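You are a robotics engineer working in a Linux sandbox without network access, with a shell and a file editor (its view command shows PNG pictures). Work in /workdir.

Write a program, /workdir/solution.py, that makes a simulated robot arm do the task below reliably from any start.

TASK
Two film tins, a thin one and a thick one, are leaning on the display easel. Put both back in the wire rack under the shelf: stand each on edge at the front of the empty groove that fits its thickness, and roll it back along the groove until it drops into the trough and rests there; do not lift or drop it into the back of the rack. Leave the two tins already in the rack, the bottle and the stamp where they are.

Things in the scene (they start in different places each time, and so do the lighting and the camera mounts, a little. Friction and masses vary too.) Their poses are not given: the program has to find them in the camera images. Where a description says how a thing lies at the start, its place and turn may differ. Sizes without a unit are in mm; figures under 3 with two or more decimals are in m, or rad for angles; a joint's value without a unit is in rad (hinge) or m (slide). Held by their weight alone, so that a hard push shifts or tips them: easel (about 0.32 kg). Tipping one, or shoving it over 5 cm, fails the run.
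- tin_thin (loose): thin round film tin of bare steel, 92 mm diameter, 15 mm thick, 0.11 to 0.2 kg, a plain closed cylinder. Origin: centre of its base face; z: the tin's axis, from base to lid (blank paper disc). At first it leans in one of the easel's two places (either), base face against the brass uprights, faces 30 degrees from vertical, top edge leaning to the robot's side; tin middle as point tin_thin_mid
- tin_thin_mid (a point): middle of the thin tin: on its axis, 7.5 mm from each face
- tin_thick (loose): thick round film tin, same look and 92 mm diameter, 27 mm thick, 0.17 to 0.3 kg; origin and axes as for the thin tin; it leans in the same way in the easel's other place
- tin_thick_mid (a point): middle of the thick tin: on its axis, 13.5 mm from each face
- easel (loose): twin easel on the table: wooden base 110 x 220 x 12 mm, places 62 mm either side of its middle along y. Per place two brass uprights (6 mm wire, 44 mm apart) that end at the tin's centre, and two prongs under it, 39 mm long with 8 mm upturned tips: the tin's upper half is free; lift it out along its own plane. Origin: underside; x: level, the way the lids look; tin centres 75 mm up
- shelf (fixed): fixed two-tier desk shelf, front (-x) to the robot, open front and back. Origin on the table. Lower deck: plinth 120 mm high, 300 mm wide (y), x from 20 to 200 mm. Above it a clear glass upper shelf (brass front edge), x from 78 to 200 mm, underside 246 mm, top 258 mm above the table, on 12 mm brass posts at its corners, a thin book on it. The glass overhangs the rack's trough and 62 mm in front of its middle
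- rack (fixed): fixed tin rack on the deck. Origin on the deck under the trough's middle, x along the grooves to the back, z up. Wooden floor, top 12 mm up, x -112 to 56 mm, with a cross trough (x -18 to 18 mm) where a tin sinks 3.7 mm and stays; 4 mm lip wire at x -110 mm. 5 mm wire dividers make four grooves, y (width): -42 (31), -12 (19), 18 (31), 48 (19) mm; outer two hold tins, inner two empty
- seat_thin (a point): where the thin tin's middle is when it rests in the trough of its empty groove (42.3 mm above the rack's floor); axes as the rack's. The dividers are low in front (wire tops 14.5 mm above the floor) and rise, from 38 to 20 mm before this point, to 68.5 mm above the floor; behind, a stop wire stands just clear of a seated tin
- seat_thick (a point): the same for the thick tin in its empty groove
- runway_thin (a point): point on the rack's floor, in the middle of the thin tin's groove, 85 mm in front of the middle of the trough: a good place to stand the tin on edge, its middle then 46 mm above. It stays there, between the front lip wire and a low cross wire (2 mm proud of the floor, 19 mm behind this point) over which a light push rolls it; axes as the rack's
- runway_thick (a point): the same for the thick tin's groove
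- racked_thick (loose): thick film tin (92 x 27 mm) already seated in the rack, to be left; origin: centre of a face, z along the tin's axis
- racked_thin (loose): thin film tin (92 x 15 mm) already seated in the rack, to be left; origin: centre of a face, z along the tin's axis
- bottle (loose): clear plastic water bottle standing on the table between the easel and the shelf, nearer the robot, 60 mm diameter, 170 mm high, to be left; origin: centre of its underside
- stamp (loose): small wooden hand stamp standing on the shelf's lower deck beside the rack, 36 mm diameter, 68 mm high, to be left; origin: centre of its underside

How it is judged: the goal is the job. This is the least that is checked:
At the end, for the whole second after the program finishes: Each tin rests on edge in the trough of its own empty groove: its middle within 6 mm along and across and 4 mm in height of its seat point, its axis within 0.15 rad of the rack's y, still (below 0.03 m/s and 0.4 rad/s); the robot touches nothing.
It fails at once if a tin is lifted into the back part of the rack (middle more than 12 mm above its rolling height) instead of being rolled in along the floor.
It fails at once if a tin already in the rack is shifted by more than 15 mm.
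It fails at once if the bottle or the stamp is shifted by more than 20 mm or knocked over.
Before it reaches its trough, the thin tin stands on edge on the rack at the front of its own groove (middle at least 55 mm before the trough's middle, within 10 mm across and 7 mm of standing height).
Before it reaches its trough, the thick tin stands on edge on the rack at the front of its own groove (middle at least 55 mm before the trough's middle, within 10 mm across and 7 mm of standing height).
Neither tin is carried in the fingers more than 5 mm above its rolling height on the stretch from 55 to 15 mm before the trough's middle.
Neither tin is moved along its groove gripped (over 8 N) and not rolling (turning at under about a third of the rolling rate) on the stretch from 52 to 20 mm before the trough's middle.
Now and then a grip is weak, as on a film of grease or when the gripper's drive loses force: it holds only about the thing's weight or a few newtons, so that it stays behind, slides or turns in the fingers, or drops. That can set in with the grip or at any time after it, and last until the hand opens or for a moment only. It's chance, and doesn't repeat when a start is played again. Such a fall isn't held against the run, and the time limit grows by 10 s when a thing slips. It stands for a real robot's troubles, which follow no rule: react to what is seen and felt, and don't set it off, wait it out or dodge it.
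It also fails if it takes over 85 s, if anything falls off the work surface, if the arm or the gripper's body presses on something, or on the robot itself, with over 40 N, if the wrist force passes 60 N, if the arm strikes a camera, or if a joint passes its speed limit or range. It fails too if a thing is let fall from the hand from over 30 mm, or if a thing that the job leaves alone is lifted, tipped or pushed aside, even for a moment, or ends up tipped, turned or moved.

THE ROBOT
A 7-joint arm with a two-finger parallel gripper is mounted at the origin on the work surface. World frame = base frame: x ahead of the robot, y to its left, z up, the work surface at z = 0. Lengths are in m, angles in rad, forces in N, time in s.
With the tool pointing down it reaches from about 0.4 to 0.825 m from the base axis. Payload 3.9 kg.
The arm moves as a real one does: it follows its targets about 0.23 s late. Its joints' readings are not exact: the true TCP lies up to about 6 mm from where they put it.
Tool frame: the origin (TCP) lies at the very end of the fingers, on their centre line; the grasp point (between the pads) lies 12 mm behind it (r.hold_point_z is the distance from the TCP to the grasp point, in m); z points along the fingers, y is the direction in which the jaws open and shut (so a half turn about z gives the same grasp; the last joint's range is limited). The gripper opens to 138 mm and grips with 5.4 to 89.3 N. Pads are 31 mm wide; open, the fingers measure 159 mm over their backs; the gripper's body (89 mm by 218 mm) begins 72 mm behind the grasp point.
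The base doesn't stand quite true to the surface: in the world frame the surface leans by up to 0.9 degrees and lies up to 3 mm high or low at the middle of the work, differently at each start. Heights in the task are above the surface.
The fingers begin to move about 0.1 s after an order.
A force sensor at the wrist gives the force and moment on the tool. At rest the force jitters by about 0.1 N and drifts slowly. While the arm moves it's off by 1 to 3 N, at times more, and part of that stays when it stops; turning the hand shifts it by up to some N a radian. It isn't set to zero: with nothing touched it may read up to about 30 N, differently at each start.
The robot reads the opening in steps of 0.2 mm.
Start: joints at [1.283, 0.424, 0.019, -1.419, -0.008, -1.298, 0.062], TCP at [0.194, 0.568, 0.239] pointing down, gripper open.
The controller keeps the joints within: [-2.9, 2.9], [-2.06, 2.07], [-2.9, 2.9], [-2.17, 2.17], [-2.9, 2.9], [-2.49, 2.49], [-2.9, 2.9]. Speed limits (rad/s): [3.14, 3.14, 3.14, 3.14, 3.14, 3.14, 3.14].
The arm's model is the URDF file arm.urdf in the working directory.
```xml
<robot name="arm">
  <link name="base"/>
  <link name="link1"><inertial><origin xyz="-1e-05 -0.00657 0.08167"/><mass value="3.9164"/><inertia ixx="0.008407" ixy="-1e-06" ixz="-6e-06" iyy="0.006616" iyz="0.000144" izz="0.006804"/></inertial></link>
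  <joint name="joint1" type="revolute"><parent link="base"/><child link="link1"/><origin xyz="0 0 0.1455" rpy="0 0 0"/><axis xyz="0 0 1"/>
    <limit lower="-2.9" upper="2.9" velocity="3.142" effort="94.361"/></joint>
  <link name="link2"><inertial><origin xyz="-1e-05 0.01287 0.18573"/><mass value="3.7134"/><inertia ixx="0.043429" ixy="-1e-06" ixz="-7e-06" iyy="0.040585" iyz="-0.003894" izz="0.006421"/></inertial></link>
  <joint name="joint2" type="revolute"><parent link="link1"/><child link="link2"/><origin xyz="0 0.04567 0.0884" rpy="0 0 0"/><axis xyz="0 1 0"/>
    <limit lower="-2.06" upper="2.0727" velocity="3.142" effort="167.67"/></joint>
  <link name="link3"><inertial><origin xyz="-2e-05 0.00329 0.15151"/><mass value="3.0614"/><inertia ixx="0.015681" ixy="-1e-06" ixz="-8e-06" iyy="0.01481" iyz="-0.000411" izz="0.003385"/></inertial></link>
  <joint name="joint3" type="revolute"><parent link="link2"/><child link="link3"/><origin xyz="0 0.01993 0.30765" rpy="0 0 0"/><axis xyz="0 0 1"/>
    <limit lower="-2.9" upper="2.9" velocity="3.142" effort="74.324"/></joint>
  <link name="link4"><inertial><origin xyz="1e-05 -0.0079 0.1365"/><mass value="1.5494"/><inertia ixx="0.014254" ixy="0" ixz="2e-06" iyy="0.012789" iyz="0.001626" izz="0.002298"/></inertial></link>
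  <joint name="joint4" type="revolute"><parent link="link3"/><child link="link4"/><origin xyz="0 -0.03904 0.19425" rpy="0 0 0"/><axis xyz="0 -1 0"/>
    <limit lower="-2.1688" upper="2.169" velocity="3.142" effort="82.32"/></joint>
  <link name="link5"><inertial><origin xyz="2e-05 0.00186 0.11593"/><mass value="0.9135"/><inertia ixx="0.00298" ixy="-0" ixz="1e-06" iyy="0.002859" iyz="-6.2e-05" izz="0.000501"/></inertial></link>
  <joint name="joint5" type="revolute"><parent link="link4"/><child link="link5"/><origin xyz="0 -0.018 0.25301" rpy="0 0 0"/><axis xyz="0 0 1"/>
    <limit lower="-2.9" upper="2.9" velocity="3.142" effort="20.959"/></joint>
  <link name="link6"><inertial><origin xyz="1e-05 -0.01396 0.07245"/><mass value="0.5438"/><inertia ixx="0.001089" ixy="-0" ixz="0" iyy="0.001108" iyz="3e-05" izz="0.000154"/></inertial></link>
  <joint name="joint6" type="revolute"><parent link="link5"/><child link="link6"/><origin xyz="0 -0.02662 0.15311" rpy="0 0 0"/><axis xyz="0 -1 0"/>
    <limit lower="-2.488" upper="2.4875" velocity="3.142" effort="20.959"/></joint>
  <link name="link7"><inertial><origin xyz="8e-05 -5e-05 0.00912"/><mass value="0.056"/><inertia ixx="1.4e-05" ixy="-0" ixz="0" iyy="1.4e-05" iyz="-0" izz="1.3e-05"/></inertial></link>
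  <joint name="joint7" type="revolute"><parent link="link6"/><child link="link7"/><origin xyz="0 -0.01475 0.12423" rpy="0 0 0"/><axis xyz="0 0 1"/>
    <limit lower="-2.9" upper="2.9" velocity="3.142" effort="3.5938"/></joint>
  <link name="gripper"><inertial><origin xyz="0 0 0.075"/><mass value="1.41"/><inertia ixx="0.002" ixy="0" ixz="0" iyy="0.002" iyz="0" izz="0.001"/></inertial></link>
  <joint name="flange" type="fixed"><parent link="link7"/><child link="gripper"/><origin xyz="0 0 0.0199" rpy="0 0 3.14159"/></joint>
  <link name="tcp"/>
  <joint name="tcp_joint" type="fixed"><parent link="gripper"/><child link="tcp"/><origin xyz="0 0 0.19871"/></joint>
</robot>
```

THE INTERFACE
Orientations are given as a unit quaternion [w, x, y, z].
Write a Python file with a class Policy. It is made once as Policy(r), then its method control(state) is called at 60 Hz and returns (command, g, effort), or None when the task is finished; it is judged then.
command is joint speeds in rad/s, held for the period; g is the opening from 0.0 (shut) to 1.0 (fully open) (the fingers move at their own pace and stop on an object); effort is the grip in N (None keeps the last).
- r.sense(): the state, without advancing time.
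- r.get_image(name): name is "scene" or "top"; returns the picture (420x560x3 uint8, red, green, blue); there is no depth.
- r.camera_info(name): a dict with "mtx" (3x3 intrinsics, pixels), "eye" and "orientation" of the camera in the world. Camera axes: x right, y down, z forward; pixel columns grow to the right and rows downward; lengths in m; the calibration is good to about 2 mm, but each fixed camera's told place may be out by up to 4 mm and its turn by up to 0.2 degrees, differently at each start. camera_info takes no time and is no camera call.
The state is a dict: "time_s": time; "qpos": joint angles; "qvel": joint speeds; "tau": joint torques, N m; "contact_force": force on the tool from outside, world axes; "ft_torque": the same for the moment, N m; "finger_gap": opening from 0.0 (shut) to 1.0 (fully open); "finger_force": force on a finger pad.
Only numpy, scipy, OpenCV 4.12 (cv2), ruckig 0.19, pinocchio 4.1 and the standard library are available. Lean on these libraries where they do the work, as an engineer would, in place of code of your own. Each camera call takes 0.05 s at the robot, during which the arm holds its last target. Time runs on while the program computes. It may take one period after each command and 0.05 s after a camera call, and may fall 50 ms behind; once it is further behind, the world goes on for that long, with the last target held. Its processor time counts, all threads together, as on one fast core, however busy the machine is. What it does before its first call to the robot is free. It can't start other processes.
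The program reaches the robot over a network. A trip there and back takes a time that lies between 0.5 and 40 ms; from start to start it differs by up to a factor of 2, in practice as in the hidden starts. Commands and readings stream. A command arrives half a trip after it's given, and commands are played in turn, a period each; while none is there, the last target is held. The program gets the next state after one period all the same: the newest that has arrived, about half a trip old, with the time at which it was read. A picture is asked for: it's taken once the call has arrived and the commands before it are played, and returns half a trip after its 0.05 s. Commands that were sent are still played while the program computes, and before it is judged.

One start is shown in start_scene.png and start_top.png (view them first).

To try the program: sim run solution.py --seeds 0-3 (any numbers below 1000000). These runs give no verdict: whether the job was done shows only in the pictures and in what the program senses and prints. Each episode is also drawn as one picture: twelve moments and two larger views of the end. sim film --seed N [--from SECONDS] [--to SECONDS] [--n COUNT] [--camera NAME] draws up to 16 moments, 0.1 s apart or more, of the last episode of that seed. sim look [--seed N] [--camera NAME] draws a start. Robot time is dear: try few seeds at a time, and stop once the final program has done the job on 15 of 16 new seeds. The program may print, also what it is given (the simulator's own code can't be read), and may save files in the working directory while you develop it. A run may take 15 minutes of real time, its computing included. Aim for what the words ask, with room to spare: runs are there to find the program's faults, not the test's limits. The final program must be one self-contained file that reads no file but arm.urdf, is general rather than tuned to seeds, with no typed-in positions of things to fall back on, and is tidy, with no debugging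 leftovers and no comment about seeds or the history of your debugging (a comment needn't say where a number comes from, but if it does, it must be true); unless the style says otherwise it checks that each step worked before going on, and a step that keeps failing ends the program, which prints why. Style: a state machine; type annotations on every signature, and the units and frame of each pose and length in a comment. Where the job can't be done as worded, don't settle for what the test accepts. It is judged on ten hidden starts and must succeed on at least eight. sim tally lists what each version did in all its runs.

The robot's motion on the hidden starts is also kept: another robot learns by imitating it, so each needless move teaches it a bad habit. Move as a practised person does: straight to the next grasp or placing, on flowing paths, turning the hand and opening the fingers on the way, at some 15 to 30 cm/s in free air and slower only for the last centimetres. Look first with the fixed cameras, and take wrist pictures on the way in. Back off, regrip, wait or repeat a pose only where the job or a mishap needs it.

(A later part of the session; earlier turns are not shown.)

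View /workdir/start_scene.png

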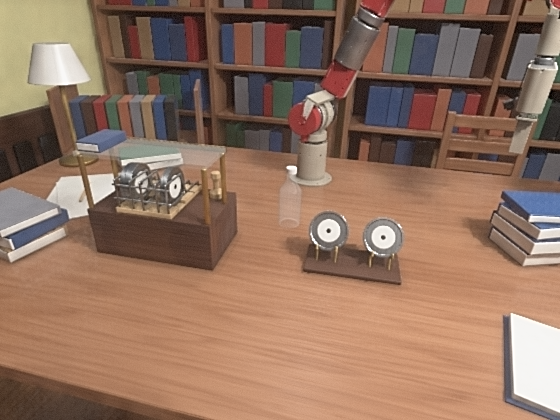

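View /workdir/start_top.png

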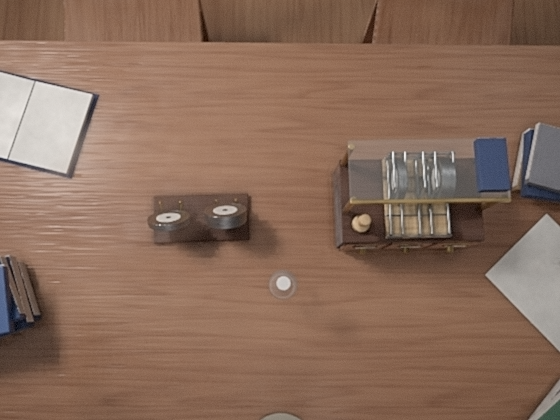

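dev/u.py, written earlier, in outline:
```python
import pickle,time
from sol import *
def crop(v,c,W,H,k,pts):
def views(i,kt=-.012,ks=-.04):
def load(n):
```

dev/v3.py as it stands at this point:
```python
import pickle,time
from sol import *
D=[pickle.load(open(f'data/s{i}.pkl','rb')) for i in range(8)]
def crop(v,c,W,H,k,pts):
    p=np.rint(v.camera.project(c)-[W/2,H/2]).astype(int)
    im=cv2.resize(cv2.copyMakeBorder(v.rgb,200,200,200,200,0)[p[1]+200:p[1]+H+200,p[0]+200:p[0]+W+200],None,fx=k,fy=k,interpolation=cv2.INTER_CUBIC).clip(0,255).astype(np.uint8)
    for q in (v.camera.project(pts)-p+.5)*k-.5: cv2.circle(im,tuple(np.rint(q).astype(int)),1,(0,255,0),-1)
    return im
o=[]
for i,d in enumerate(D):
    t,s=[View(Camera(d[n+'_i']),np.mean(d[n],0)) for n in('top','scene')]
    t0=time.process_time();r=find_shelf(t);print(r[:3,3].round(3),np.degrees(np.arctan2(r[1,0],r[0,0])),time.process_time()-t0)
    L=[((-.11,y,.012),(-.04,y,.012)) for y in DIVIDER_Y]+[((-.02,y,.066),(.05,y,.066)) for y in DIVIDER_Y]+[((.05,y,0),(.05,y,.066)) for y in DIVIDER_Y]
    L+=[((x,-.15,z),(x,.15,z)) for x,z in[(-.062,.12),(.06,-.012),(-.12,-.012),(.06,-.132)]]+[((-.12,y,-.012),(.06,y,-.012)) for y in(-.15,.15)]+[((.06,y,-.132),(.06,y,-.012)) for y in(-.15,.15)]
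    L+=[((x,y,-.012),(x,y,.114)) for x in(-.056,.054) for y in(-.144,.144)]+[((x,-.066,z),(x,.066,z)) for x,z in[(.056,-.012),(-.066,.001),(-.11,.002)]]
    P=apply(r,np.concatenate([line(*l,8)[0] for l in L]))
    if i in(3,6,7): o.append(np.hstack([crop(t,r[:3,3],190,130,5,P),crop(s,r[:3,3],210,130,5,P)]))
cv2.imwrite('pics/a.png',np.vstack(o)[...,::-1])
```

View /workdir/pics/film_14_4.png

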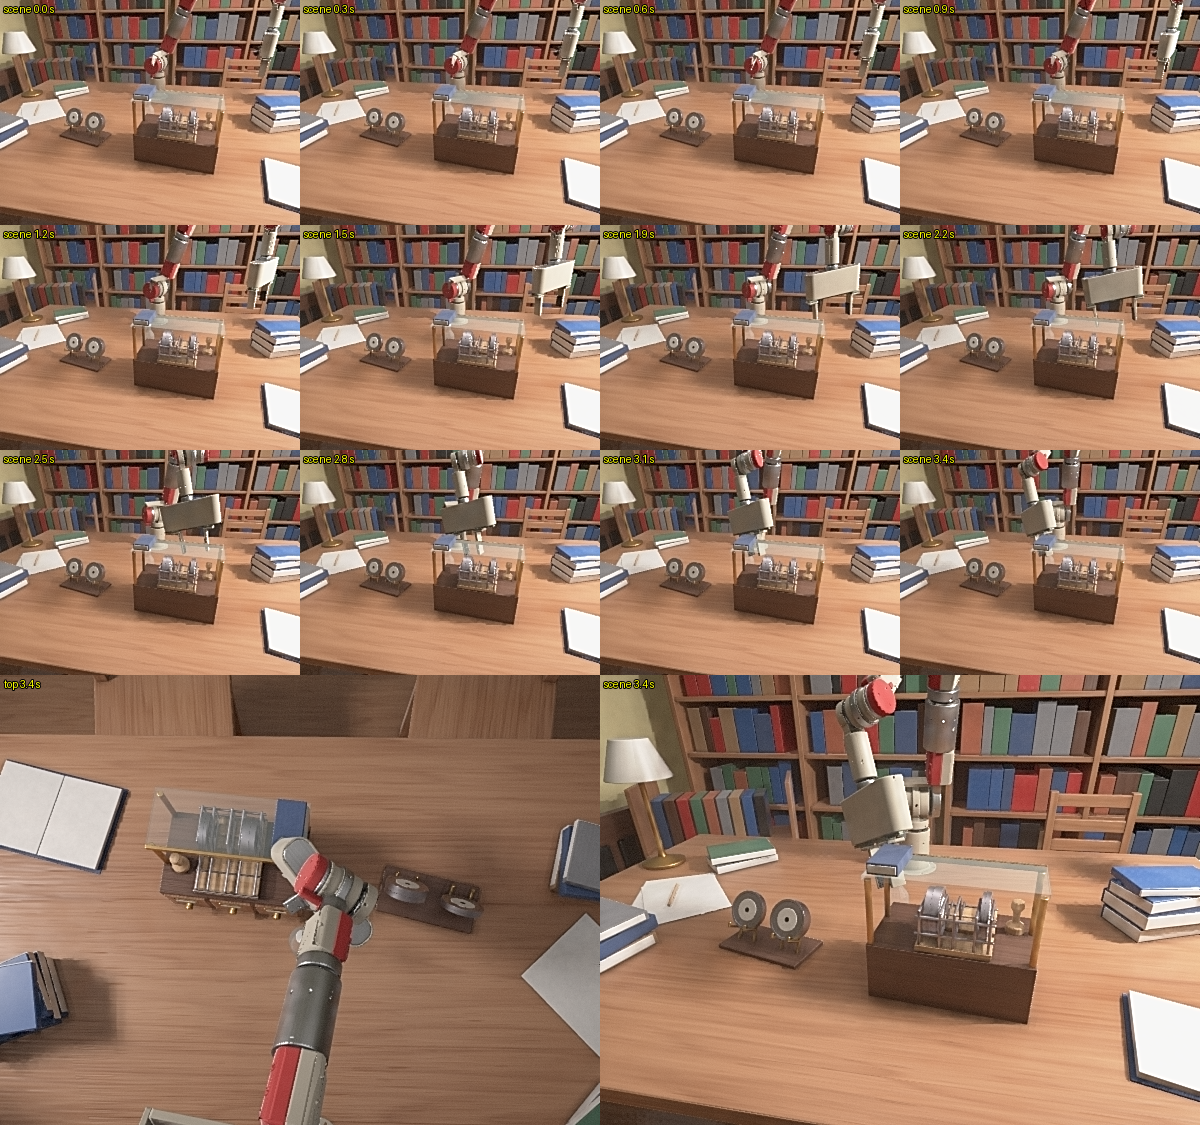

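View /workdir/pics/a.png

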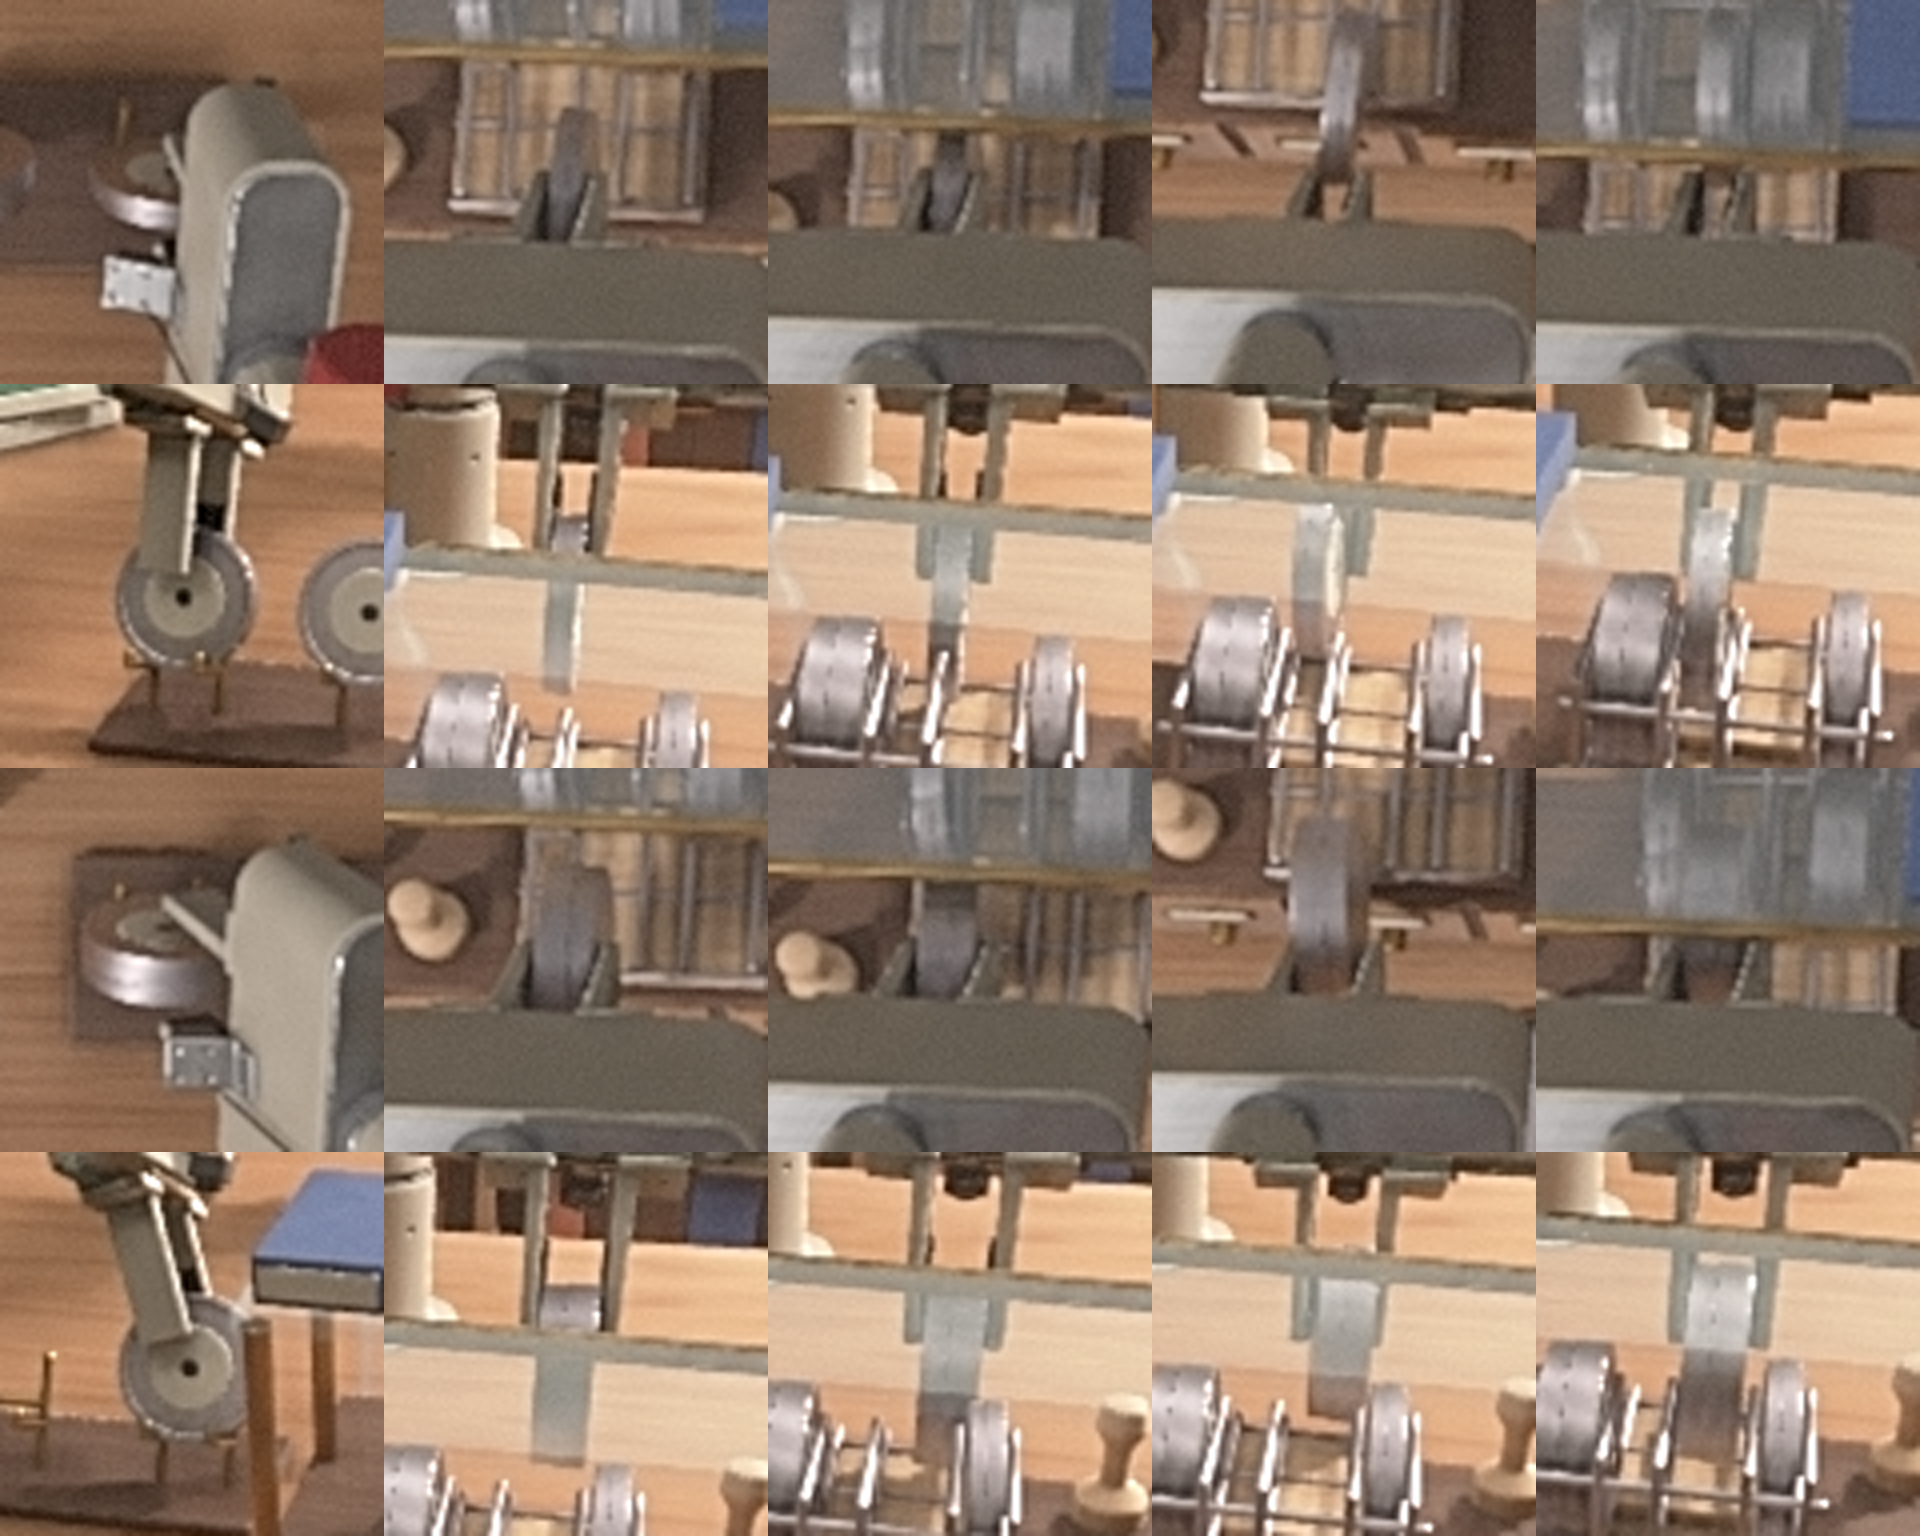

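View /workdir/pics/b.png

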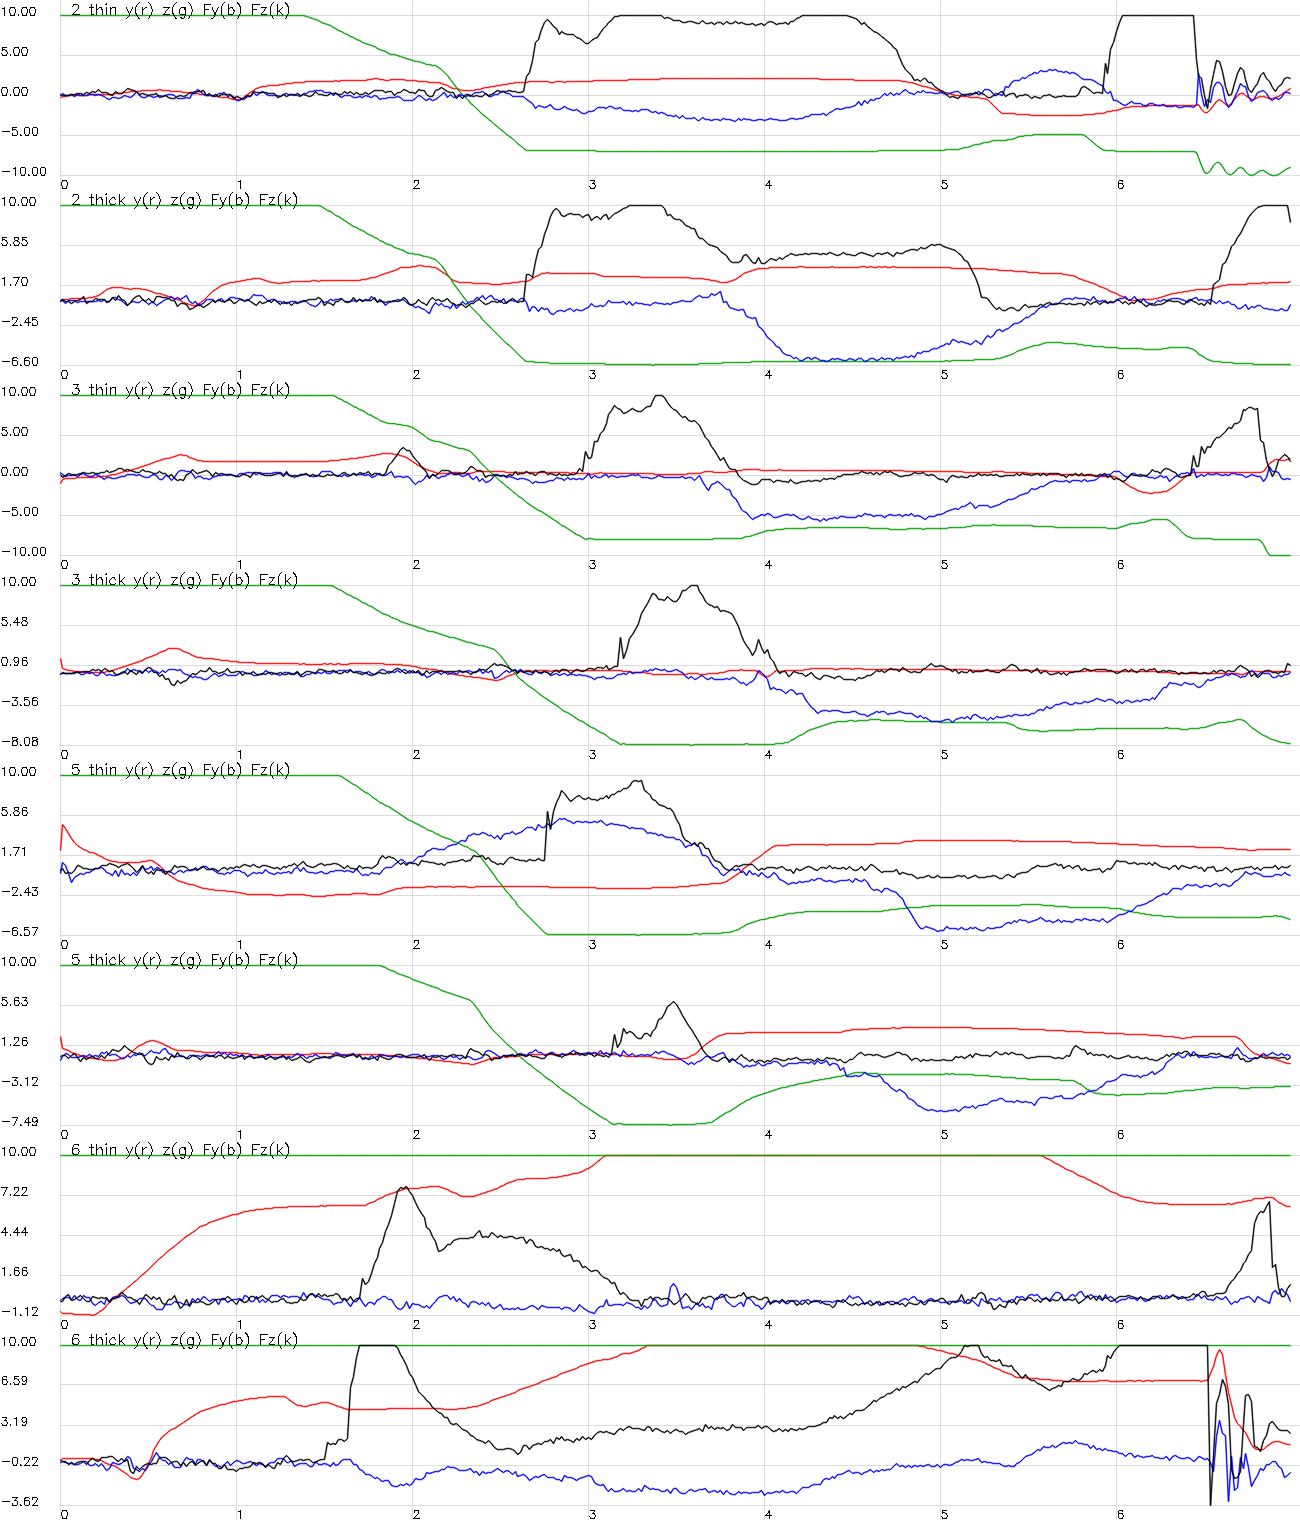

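```bash
cd /workdir; cat > dev/v3.py <<'E'
from u import *
o=[]
for i in (6,2,0,3,5,1):
    t,s=views(i,*DISTORTION.values());r,q=find_rack(t,s)
    print(i,r[:3,3].round(4),np.degrees(pin.log3(r[:3,:3])).round(2),t.camera.shift.round(1),s.camera.shift.round(1),round(q,2))
    L=[((-.11,y,.012),(-.04,y,.012)) for y in DIVIDER_Y[2:3]]+[((-.02,y,.066),(.05,y,.066)) for y in DIVIDER_Y]+[((.05,y,0),(.05,y,.066)) for y in DIVIDER_Y]
    L+=[((x,-.15,z),(x,.15,z)) for x,z in[(-.064,.127),(.06,-.012),(.06,.114),(.06,-.132)]]+[((-.12,y,-.012),(.06,y,-.012)) for y in(-.15,.15)]+[((.06,y,-.132),(.06,y,-.012)) for y in(-.15,.15)]
    L+=[((x,y,-.012),(x,y,.114)) for x in(-.054,.052) for y in(-.142,.142)]+[((x,-.066,z),(x,.066,z)) for x,z in[(.056,-.012),(-.066,.001),(-.11,.002)]]
    P=apply(r,np.concatenate([line(*l,10)[0] for l in L]))
    o.append(crop(s,r[:3,3],196,130,5,P))
cv2.imwrite('pics/a.png',np.vstack([np.hstack(o[i:i+2]) for i in(0,2,4)])[...,::-1])
E
python3 dev/v3.py
```

View /workdir/pics/a.png

```text
6 [0.6849 0.147  0.1321] [-0.09  0.18 -1.22] [ 2.6 -0.3] [ 2.4 -0.3] 0.64
2 [0.6434 0.1726 0.1317] [ 0.5   1.25 -5.73] [-0.5 -2.1] [ 0.7 -0.2] 0.72
0 [0.6294 0.2372 0.1367] [-0.17  0.92 -7.03] [-1.7 -1.3] [-1.2 -1.4] 0.56
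3 [ 0.6023 -0.1864  0.1322] [0.11 0.29 1.09] [0.9 0.5] [0.8 0.5] 0.79
5 [ 0.6474 -0.2269  0.1316] [ 0.31  0.03 -2.75] [-1.1  1.3] [-1.4  0.2] 0.68
1 [ 0.6684 -0.1957  0.1297] [-0.02  0.02  6.12] [-2.6  0.7] [-2.3  0.1] 0.61
```

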